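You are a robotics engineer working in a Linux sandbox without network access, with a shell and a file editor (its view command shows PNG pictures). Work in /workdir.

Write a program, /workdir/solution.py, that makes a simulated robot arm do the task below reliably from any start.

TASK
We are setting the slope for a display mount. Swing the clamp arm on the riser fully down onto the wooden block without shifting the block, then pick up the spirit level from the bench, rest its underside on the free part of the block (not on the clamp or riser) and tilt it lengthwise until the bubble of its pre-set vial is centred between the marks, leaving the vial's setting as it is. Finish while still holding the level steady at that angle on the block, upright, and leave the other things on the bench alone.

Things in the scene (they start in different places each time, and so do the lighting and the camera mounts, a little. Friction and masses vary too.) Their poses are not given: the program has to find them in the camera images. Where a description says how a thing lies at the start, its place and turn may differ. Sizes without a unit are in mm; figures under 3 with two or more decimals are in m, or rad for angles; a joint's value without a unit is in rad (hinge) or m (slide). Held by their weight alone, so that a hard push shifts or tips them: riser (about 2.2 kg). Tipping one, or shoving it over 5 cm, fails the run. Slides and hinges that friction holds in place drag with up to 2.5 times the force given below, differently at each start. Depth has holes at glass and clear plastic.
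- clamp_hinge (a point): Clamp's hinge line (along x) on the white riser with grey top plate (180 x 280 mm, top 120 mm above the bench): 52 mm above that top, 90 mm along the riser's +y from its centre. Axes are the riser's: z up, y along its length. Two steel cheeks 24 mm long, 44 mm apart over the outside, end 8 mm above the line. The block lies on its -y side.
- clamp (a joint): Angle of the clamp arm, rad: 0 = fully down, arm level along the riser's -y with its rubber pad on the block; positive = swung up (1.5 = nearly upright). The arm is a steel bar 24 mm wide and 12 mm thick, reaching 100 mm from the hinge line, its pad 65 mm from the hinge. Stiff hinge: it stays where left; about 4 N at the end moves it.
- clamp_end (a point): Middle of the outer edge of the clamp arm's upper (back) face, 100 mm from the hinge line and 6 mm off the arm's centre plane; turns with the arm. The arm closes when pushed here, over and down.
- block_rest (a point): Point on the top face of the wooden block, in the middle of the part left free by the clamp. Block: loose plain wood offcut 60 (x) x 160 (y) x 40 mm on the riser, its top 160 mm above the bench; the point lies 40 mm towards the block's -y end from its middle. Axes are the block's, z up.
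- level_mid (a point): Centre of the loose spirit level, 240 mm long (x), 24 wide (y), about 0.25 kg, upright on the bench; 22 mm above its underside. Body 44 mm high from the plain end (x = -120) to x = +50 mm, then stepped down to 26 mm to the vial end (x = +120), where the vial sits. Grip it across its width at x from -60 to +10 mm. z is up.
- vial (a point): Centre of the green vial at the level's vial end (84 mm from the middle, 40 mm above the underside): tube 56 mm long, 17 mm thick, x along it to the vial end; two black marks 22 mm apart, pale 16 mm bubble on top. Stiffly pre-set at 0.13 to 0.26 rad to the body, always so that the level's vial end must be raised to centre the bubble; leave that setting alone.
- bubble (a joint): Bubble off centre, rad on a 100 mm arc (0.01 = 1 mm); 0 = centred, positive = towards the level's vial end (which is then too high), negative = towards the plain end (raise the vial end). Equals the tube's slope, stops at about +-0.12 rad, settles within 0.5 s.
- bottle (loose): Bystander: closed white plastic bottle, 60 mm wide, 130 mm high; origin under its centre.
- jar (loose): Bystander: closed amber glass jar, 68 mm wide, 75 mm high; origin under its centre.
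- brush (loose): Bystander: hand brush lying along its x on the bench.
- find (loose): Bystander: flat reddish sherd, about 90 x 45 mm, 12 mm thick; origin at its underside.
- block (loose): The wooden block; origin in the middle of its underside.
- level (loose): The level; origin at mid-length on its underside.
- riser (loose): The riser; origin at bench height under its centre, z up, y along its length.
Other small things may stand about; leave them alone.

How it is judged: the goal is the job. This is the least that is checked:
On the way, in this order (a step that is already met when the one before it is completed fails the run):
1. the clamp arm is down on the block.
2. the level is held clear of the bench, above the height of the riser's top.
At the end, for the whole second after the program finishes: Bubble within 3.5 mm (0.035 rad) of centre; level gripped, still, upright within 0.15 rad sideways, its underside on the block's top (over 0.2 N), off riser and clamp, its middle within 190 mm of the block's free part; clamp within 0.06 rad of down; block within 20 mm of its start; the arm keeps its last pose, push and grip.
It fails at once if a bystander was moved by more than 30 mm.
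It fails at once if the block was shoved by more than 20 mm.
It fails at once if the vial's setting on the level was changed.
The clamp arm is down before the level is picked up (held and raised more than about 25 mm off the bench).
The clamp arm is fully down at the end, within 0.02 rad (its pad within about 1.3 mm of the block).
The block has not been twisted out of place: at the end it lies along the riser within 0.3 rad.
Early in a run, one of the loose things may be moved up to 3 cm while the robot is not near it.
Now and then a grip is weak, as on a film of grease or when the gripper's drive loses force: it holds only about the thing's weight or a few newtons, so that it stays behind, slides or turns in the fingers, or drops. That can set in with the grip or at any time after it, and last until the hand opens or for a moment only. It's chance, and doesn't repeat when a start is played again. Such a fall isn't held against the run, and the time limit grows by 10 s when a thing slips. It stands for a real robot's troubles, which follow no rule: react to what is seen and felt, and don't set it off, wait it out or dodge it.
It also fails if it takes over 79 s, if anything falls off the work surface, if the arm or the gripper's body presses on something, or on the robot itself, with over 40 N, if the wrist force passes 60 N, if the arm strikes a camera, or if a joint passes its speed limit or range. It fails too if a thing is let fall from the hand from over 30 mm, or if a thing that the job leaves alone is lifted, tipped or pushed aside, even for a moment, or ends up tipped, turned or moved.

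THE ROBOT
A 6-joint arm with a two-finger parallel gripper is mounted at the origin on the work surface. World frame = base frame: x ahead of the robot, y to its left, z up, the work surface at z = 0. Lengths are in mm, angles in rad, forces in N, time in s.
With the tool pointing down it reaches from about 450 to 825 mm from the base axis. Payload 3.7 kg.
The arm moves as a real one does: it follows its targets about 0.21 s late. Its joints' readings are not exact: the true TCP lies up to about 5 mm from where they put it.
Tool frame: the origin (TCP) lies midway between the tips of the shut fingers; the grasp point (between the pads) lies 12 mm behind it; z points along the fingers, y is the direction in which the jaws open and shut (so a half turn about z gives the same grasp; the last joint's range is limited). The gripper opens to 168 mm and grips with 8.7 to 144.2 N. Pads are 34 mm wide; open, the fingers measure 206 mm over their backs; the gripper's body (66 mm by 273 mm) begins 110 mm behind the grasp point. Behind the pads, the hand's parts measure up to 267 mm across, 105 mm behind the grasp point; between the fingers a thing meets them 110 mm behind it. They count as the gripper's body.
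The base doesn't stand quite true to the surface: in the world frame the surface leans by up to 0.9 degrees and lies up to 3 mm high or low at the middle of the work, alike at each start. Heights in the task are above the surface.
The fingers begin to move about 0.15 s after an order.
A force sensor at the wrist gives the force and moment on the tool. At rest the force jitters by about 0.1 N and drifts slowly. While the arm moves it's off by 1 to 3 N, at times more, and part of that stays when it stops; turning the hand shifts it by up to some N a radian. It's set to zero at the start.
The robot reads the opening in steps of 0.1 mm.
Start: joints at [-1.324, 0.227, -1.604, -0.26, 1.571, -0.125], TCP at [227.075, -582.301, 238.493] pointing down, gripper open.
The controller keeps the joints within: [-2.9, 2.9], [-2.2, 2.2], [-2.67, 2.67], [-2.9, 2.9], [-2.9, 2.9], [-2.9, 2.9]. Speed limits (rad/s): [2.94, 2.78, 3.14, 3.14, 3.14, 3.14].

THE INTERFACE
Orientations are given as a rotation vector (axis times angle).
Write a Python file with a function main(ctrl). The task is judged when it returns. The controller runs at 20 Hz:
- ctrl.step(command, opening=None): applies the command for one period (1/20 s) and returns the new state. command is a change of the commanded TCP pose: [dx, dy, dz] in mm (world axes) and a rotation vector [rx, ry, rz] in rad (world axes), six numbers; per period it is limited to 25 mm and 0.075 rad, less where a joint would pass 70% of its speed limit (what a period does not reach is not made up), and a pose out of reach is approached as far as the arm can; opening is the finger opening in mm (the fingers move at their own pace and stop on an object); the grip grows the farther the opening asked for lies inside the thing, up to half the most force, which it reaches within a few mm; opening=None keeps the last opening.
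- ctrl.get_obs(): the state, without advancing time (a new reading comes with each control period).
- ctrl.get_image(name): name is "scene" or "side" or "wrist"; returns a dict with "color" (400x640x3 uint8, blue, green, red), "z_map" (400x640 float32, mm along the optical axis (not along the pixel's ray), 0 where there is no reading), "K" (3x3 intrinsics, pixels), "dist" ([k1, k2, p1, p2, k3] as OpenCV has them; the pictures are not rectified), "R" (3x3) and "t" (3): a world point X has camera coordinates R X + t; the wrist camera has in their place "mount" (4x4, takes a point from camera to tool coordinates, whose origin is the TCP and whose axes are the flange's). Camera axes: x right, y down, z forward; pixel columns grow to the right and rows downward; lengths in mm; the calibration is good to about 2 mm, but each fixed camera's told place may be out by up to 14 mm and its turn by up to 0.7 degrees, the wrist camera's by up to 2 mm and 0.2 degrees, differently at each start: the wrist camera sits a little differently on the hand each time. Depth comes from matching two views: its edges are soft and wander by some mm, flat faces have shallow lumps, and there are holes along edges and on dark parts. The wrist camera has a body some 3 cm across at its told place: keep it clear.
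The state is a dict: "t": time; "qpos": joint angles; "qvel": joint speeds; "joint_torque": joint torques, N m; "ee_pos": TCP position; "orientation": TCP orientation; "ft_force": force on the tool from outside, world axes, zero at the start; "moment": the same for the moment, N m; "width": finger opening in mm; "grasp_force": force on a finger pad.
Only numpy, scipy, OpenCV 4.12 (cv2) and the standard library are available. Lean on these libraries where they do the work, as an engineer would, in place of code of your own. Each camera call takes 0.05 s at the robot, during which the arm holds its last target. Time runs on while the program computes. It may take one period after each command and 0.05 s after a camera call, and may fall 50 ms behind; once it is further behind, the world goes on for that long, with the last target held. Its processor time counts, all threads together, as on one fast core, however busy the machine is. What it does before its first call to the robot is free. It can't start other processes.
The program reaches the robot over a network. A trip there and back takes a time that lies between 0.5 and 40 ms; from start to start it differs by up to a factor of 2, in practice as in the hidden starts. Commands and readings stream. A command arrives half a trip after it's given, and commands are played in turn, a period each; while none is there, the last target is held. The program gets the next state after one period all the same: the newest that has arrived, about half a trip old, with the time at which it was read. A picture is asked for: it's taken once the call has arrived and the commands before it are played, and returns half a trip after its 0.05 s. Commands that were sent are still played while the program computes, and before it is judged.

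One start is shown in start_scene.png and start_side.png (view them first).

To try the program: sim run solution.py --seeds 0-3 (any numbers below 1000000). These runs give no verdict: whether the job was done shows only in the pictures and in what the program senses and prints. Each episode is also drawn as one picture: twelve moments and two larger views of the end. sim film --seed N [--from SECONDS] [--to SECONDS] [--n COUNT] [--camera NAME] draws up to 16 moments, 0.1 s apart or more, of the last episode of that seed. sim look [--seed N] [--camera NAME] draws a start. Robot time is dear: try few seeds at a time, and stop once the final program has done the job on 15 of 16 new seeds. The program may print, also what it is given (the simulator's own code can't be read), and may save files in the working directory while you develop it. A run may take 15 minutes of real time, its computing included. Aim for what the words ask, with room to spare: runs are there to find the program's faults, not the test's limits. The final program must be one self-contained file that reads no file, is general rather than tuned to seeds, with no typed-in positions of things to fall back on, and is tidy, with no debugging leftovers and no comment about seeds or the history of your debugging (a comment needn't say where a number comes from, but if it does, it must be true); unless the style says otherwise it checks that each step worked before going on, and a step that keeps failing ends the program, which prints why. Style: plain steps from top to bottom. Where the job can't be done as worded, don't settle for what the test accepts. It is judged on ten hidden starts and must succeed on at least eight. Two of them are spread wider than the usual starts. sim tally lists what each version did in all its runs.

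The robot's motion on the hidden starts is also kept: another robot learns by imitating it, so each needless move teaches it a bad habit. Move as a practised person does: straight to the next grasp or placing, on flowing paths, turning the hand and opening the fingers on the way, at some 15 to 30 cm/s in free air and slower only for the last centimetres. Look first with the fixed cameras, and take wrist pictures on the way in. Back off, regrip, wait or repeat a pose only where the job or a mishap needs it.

View /workdir/start_scene.png

View /workdir/start_side.png

```bash
cd /workdir; ls -la; sim --help; nproc; python3 -c "import sys,cv2,scipy,numpy;print(sys.version,cv2.__version__,scipy.__version__,numpy.__version__)"
```

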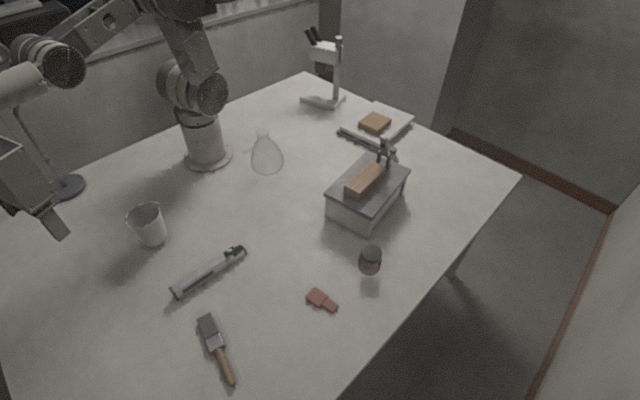

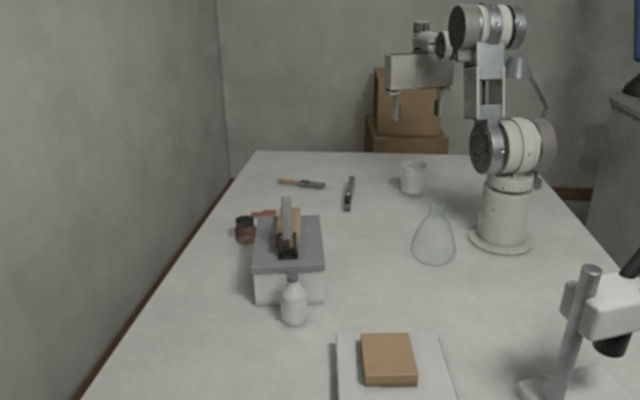

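```text
total 632
drwxr-xr-x  3 agent agent   4096 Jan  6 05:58 .
drwxr-xr-x 23 root  root    4096 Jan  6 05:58 ..
drwxr-xr-x  2 agent agent   4096 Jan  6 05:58 pics
-rw-r--r--  1 agent agent 336229 Jan  1  1970 start_scene.png
-rw-r--r--  1 agent agent 292411 Jan  1  1970 start_side.png
usage: sim [-h] {run,look,film,tally} ...

positional arguments:
  {run,look,film,tally}

options:
  -h, --help            show this help message and exit
4
3.13.15 (main, Aug  5 2026, 12:25:43) [GCC 15.3.0] 4.12.0 1.16.1 2.3.5
```

```bash
cd /workdir; for c in run look film tally; do sim $c --help; done; ls pics; sim tally
```

```text
usage: sim run [-h] [--seeds SEEDS] [--film] program

positional arguments:
  program

options:
  -h, --help     show this help message and exit
  --seeds SEEDS
  --film
usage: sim look [-h] [--seed SEED] [--camera CAMERA]

options:
  -h, --help       show this help message and exit
  --seed SEED
  --camera CAMERA
usage: sim film [-h] [--seed SEED] [--from START] [--to STOP] [--n N]
                [--camera CAMERA]

options:
  -h, --help       show this help message and exit
  --seed SEED
  --from START
  --to STOP
  --n N
  --camera CAMERA
usage: sim tally [-h] [program]

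positional arguments:
  program

options:
  -h, --help  show this help message and exit
no runs yet
```

```bash
cd /workdir; mkdir -p data; cat > cap.py <<'E'
import pickle, time, os, numpy as np
def main(ctrl):
    o=ctrl.get_obs()
    d={'obs':o}
    for n in ['scene','side','wrist']:
        d[n]=ctrl.get_image(n)
    d['scene2']=ctrl.get_image('scene')
    d['side2']=ctrl.get_image('side')
    k=len([f for f in os.listdir('data') if f.startswith('cap')])
    pickle.dump(d,open('data/cap%d_%d.pkl'%(k,int(time.time()*1000)%100000),'wb'))
    print(o); print(ctrl.get_obs()['t'])
    for n in ['scene','side','wrist']:
        print(n,{k:v for k,v in d[n].items() if k not in('color','z_map')})
E
sim run cap.py --seeds 0; ls data pics
```

```text
seed 0: ran (1.57 s)
  peaks (forces smoothed over 0.04 s; joint_speed as a share of its limit): {'wrist_N': 0.03, 'joint_speed': 0.0}
  printed:
    {'t': 0.0, 'qpos': array([-1.3241051 ,  0.22722795, -1.60423022, -0.25952726,  1.57079827,
           -0.12510661]), 'qvel': array([ 0.00174633, -0.00113032, -0.00354157, -0.00150484, -0.00287326,
            0.00014859]), 'joint_torque': array([ 1.98478127e-01, -4.46365490e+01,  3.70376749e+01, -8.80378038e+00,
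            1.04325521e-02,  4.56020225e-03]), 'ee_pos': array([ 227.02125699, -582.10346998,  237.97830272]), 'orientation': array([-2.59313392e+00,  1.77215273e+00,  1.33209944e-03]), 'ft_force': array([0., 0., 0.]), 'moment': array([-4.58963862e-05, -6.45776816e-04,  3.90637112e-04]), 'grasp_force': 0.0, 'width': 168.046}
    0.275
    scene {'K': array([[328.18494616,   0.        , 318.93507252],
           [  0.        , 328.18494616, 199.56463197],
           [  0.        ,   0.        ,   1.        ]]), 'dist': array([-0.06256251,  0.        ,  0.        ,  0.        ,  0.        ]), 'R': array([[ 0.69835914,  0.71574504,  0.00188591],
           [ 0.50654778, -0.49237846, -0.70779432],
           [-0.50567169,  0.49524993, -0.70641606]]), 't': array([-434.23549329, -153.14926117, 1394.44562909])}
    side {'K': array([[474.85457996,   0.        , 317.66133204],
           [  0.        , 474.85457996, 195.87047937],
           [  0.        ,   0.        ,   1.        ]]), 'dist': array([-0.11153905,  0.        ,  0.        ,  0.        ,  0.        ]), 'R': array([[-0.99148535, -0.12658031,  0.03056523],
           [-0.07880008,  0.39635575, -0.91470906],
           [ 0.10366945, -0.90932917, -0.40295546]]), 't': array([ 577.17977612,  149.61861683, 1446.87078077])}
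    wrist {'K': array([[406.27784981,   0.        , 318.14648067],
           [  0.        , 406.27784981, 195.08227071],
           [  0.        ,   0.        ,   1.        ]]), 'dist': array([0.03250862, 0.        , 0.        , 0.        , 0.        ]), 'mount': array([[ 2.46586557e-04, -9.70385421e-01, -2.41561739e-01,
             8.11774900e+01],
           [ 9.99999855e-01,  1.23761522e-04,  5.23634848e-04,
            -2.09928217e+01],
           [-4.78231574e-04, -2.41561834e-01,  9.70385311e-01,
            -2.19184038e+02],
           [ 0.00000000e+00,  0.00000000e+00,  0.00000000e+00,
             1.00000000e+00]])}
1 run
data:
cap0_36857.pkl

pics:
```

```bash
cd /workdir; cat > cap.py <<'E'
import pickle, time, os, numpy as np
def main(ctrl):
    o=ctrl.get_obs()
    d={'obs':o}
    for n in ['scene','side','wrist']:
        d[n]=ctrl.get_image(n)
    d['scene2']=ctrl.get_image('scene')
    d['side2']=ctrl.get_image('side')
    k='%d'%(abs(d['scene']['t'][0])*1000)
    pickle.dump(d,open('data/cap_%s.pkl'%k,'wb'))
    print(k)
E
mv data/cap0* data/s0.pkl; sim run cap.py --seeds 1-11 > log.txt; python3 - <<'E'
import re,os
t=open('log.txt').read()
for s,k in re.findall(r'seed (\d+).*?printed:\s+(\d+)',t,re.S): os.rename(f'data/cap_{k}.pkl',f'data/s{s}.pkl')
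E
ls data pics; cat > v.py <<'E'
import pickle,cv2,numpy as np
for cam in ['scene','side']:
    ims=[pickle.load(open(f'data/s{i}.pkl','rb'))[cam]['color'] for i in range(12)]
    cv2.imwrite(f'pics/all_{cam}.png',np.vstack([np.hstack(ims[i*3:i*3+3]) for i in range(4)]))
E
python3 v.py
```

View /workdir/pics/all_scene.png

View /workdir/pics/all_side.png

```text
data:
s0.pkl
s1.pkl
s10.pkl
s11.pkl
s2.pkl
s3.pkl
s4.pkl
s5.pkl
s6.pkl
s7.pkl
s8.pkl
s9.pkl

pics:
```

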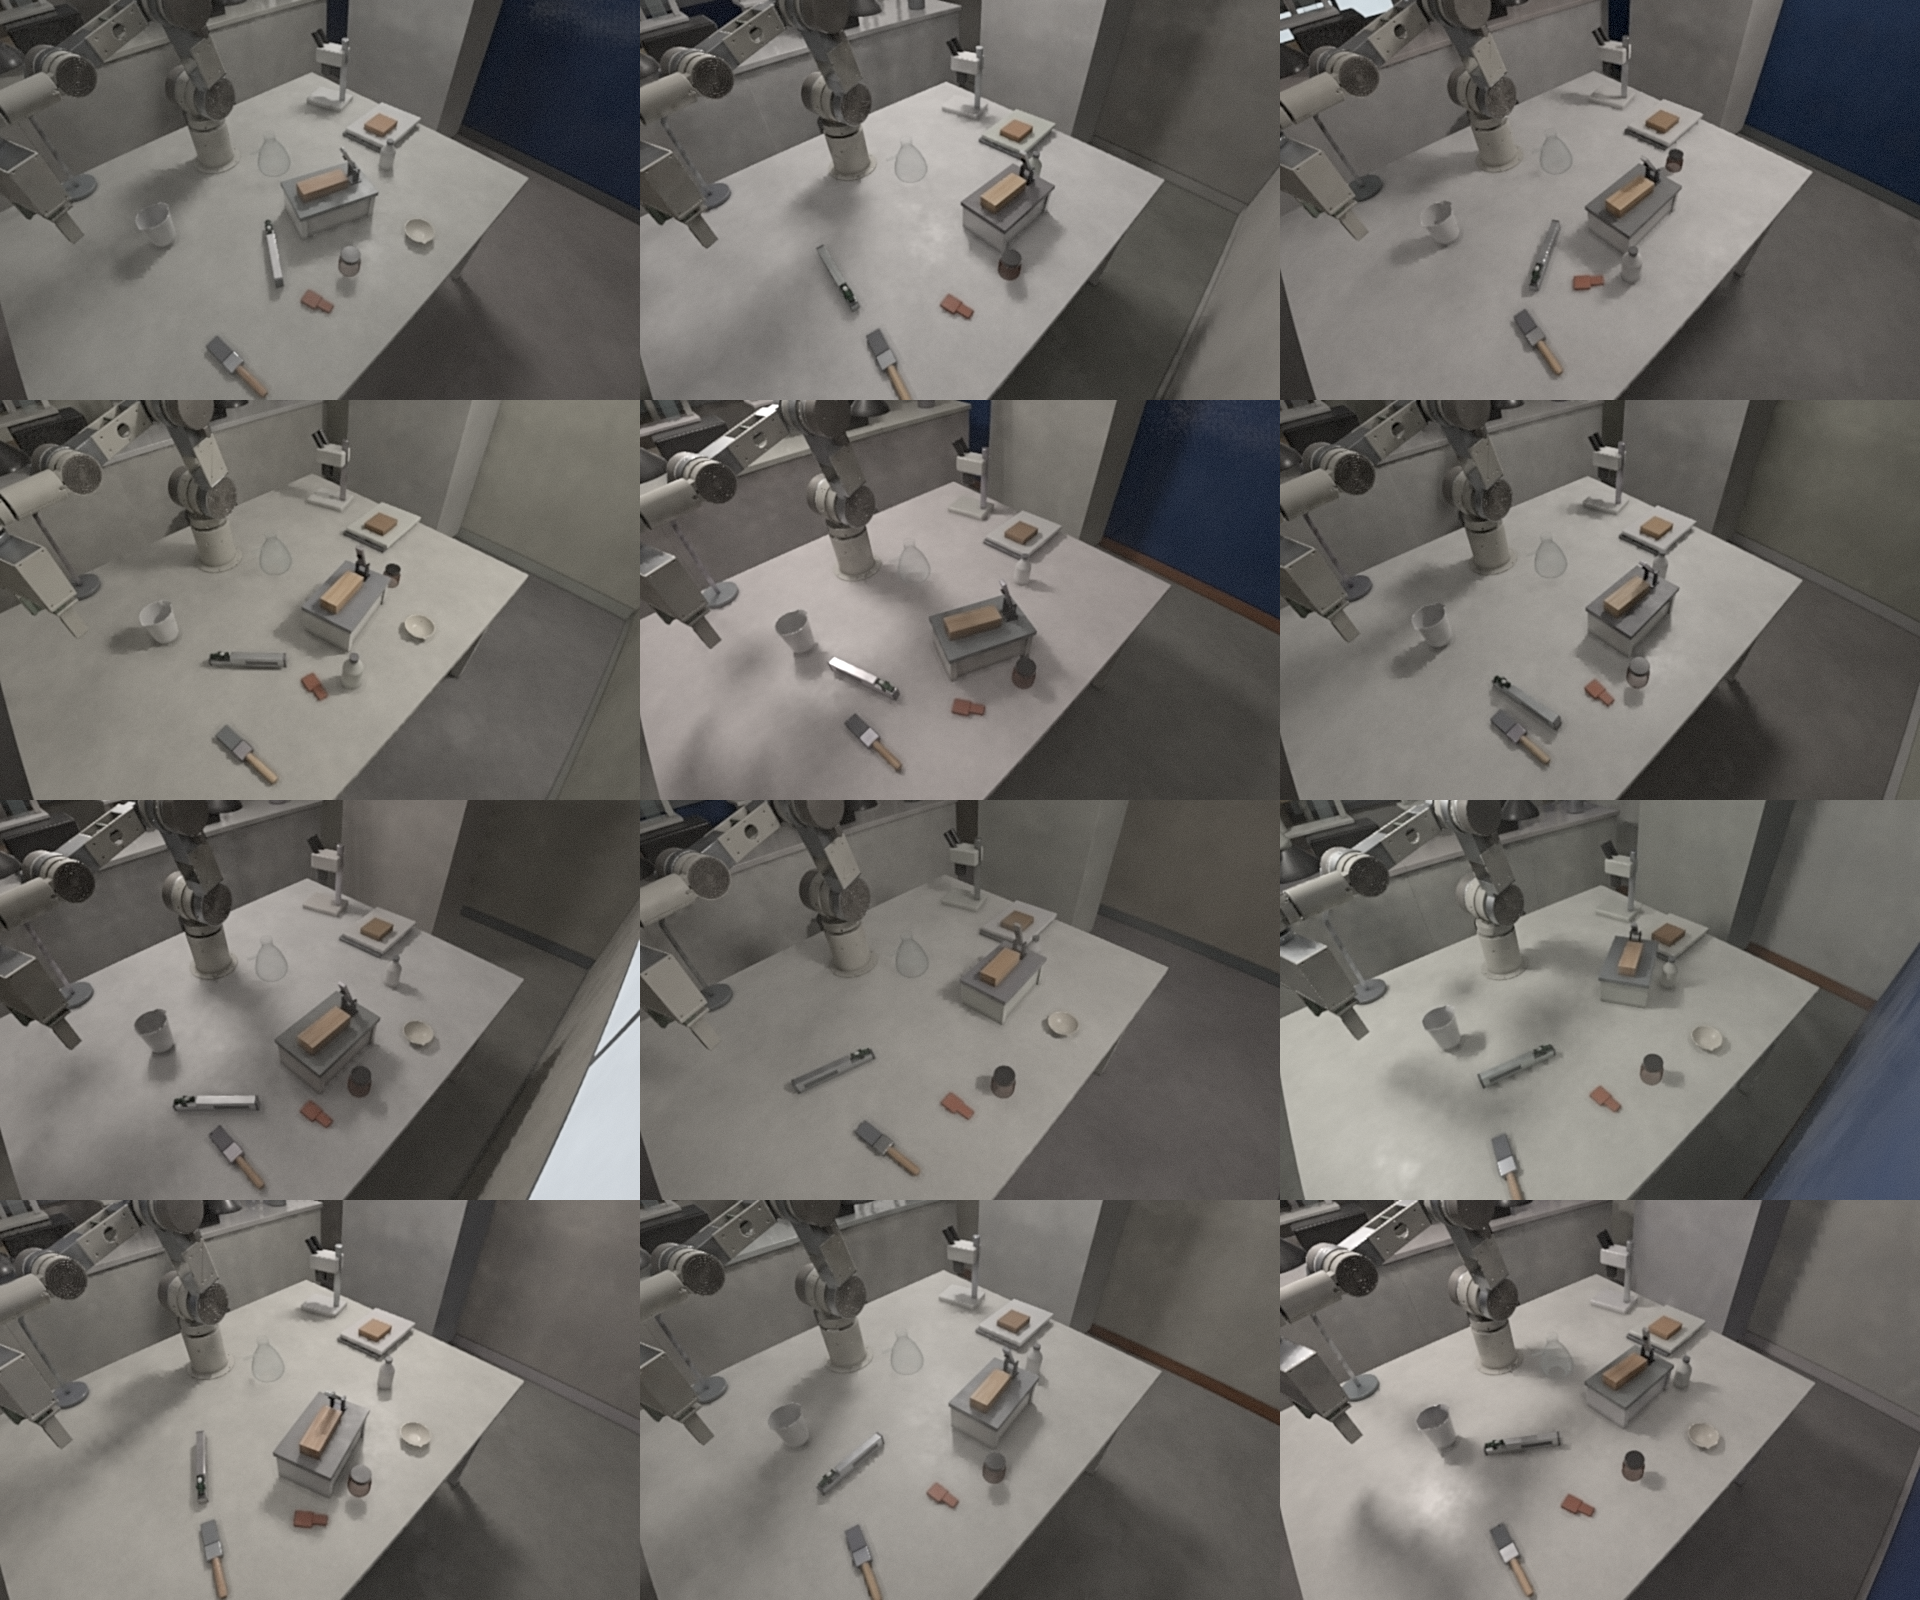

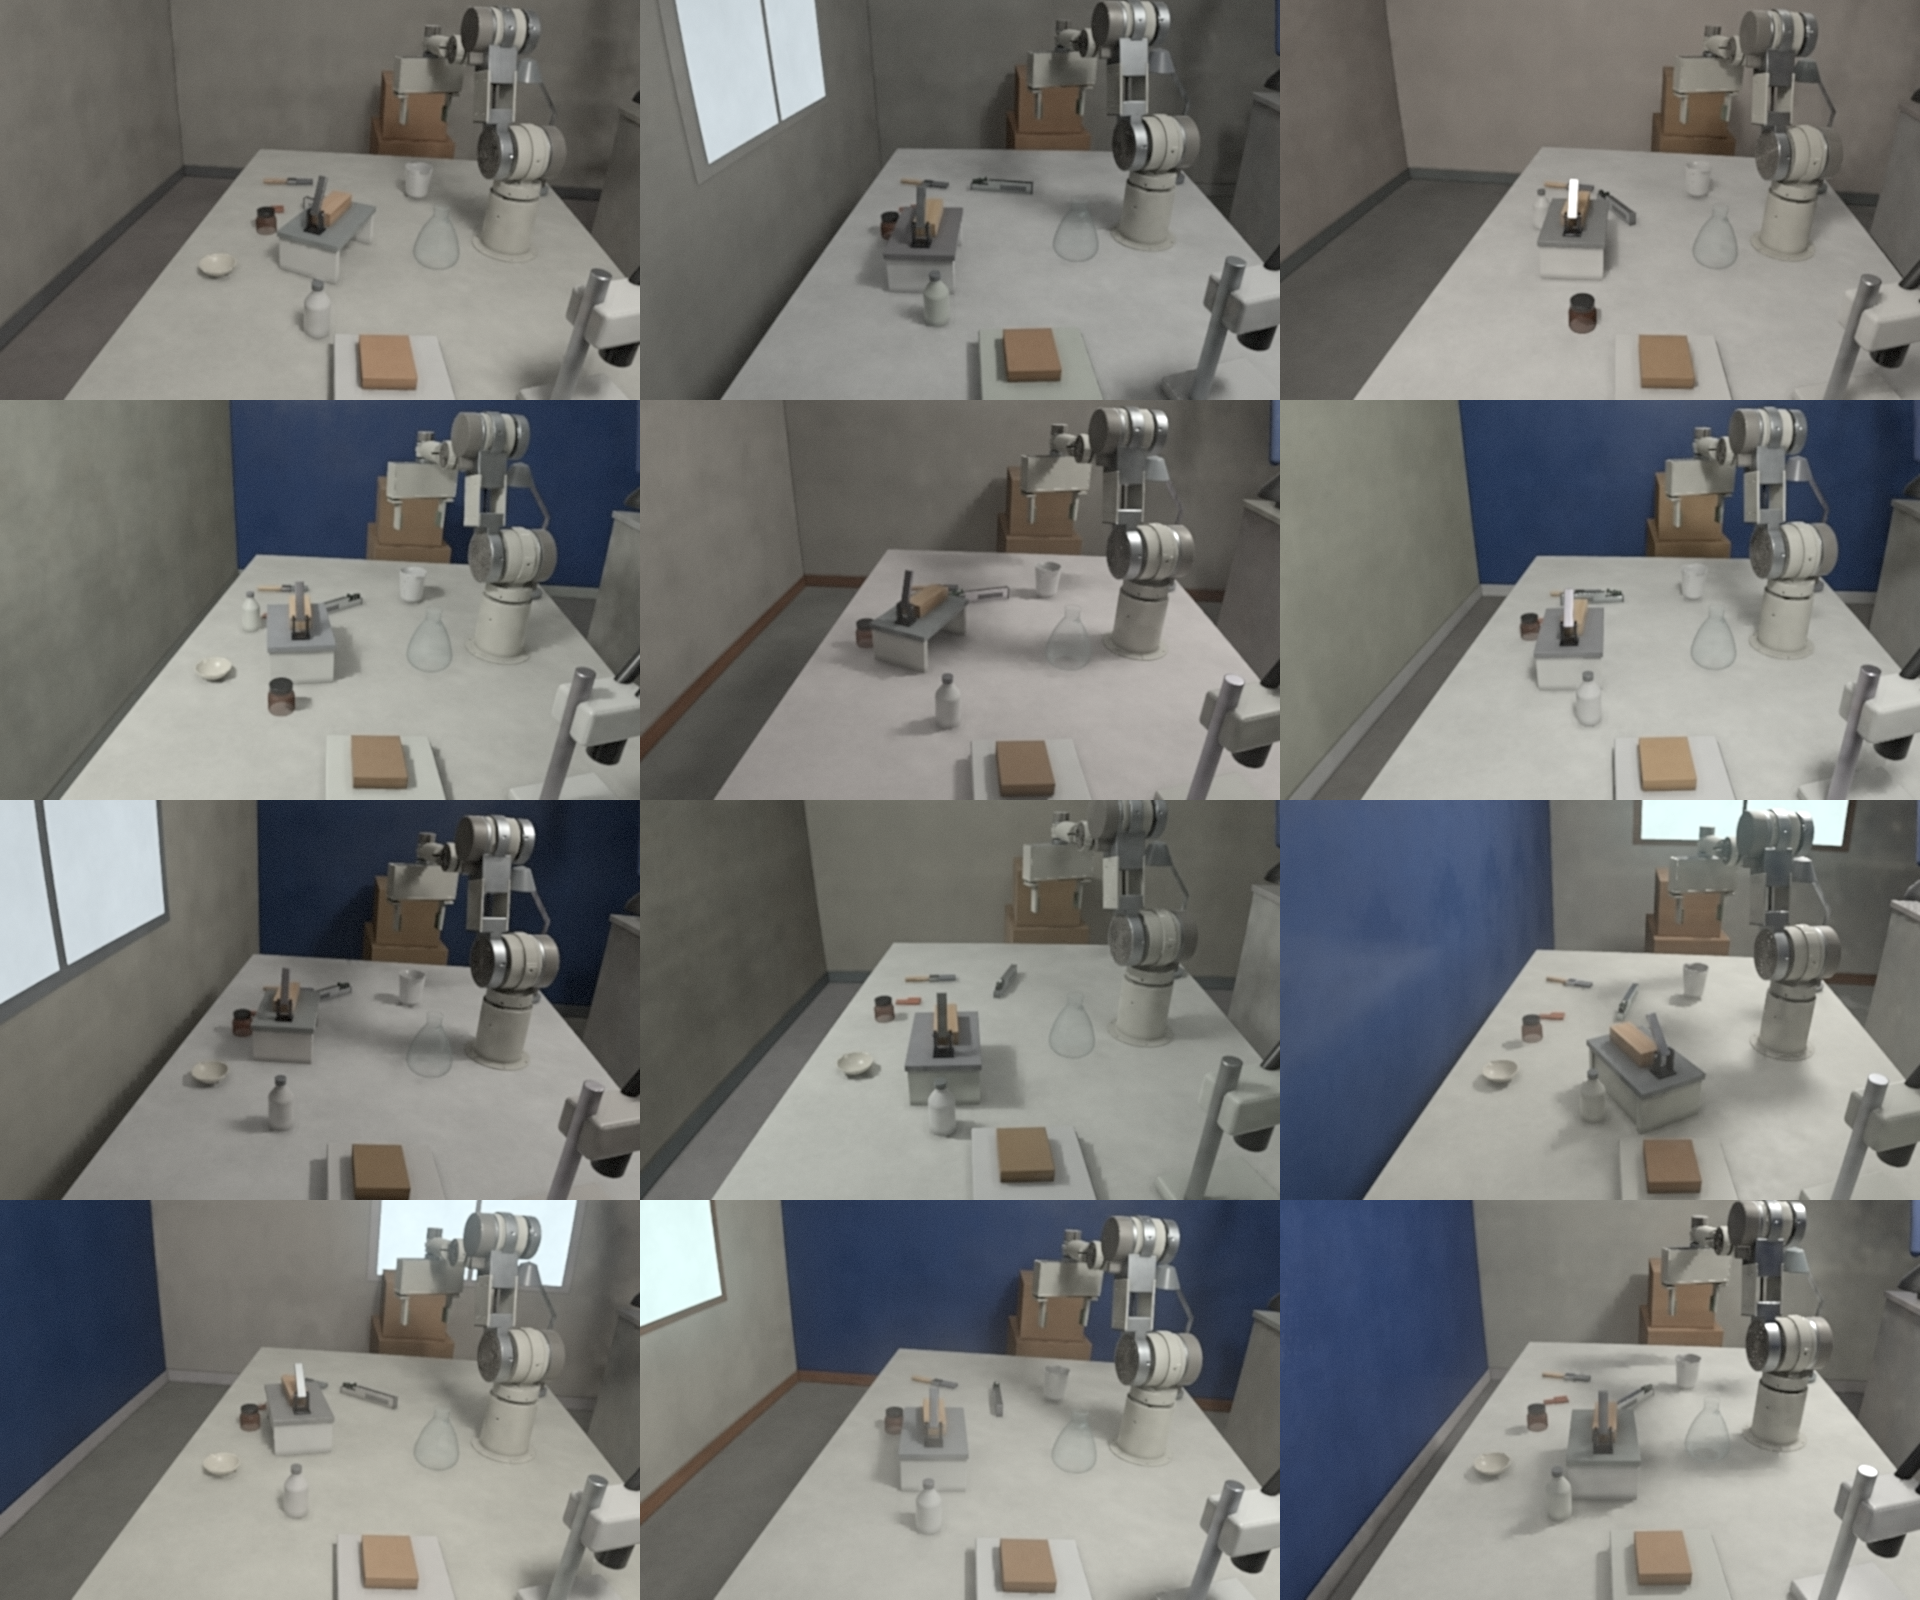

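```bash
cd /workdir; cat > u.py <<'E'
import pickle,cv2,numpy as np
from scipy.spatial.transform import Rotation as Rot
def rays(im):
    u,v=np.meshgrid(np.arange(640.),np.arange(400.))
    p=cv2.undistortPoints(np.stack([u,v],-1).reshape(-1,1,2),im['K'],im['dist']).reshape(400,640,2)
    return np.dstack([p,np.ones((400,640))])
def cloud(im,obs=None):
    c=rays(im)*im['z_map'][...,None]
    if 'R' in im: P=(c-im['t'])@im['R']
    else:
        M=im['mount'];P=c@M[:3,:3].T+M[:3,3]
        if obs is not None: P=P@Rot.from_rotvec(obs['orientation']).as_matrix().T+obs['ee_pos']
    return P,im['z_map']>0
def top(P,x0=100,x1=1000,y0=-600,y1=600,res=2,zmax=280,dot=1):
    W=int((y1-y0)/res);H=int((x1-x0)/res)
    P=P[np.argsort(P[:,2])];P=P[P[:,2]<zmax+60]
    i=((x1-P[:,0])/res).astype(int);j=((y1-P[:,1])/res).astype(int)
    k=(i>=0)&(i<H)&(j>=0)&(j<W)
    h=np.zeros((H,W),np.uint8);h[i[k],j[k]]=np.clip((P[k,2]+15)/(zmax+15)*254+1,1,255)
    if dot>1:h=cv2.dilate(h,np.ones((dot,dot),np.uint8))
    o=cv2.applyColorMap(h,cv2.COLORMAP_TURBO);o[h==0]=0
    return o
E
python3 - <<'E'
from u import *
rows=[]
for s in [0,5,8]:
    d=pickle.load(open(f'data/s{s}.pkl','rb'));r=[]
    for c in ['scene','side']:
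        P,ok=cloud(d[c]);r.append(top(P[ok],dot=2))
        print(s,c,-d[c]['R'].T@d[c]['t'])
    z=d['scene']['z_map'];zz=cv2.applyColorMap(np.clip((z-600)/5,0,255).astype(np.uint8),cv2.COLORMAP_TURBO);zz[z==0]=0
    r.append(np.vstack([zz,np.zeros((50,640,3),np.uint8)]))
    rows.append(np.hstack(r))
cv2.imwrite('pics/t.png',np.vstack(rows))
cv2.imwrite('pics/w.png',d['wrist']['color'])
E
```

View /workdir/pics/t.png

View /workdir/pics/w.png

```text
0 scene [1085.96141784 -455.20460114  877.47953959]
0 side [ 434.05895442 1329.43920374  702.24034941]
5 scene [1095.96808461 -462.24320828  859.89867793]
5 side [ 412.67924685 1338.6830956   727.73719446]
8 scene [1123.50586871 -450.92188549  832.4839811 ]
8 side [ 446.79092124 1326.38928156  746.33342437]
```

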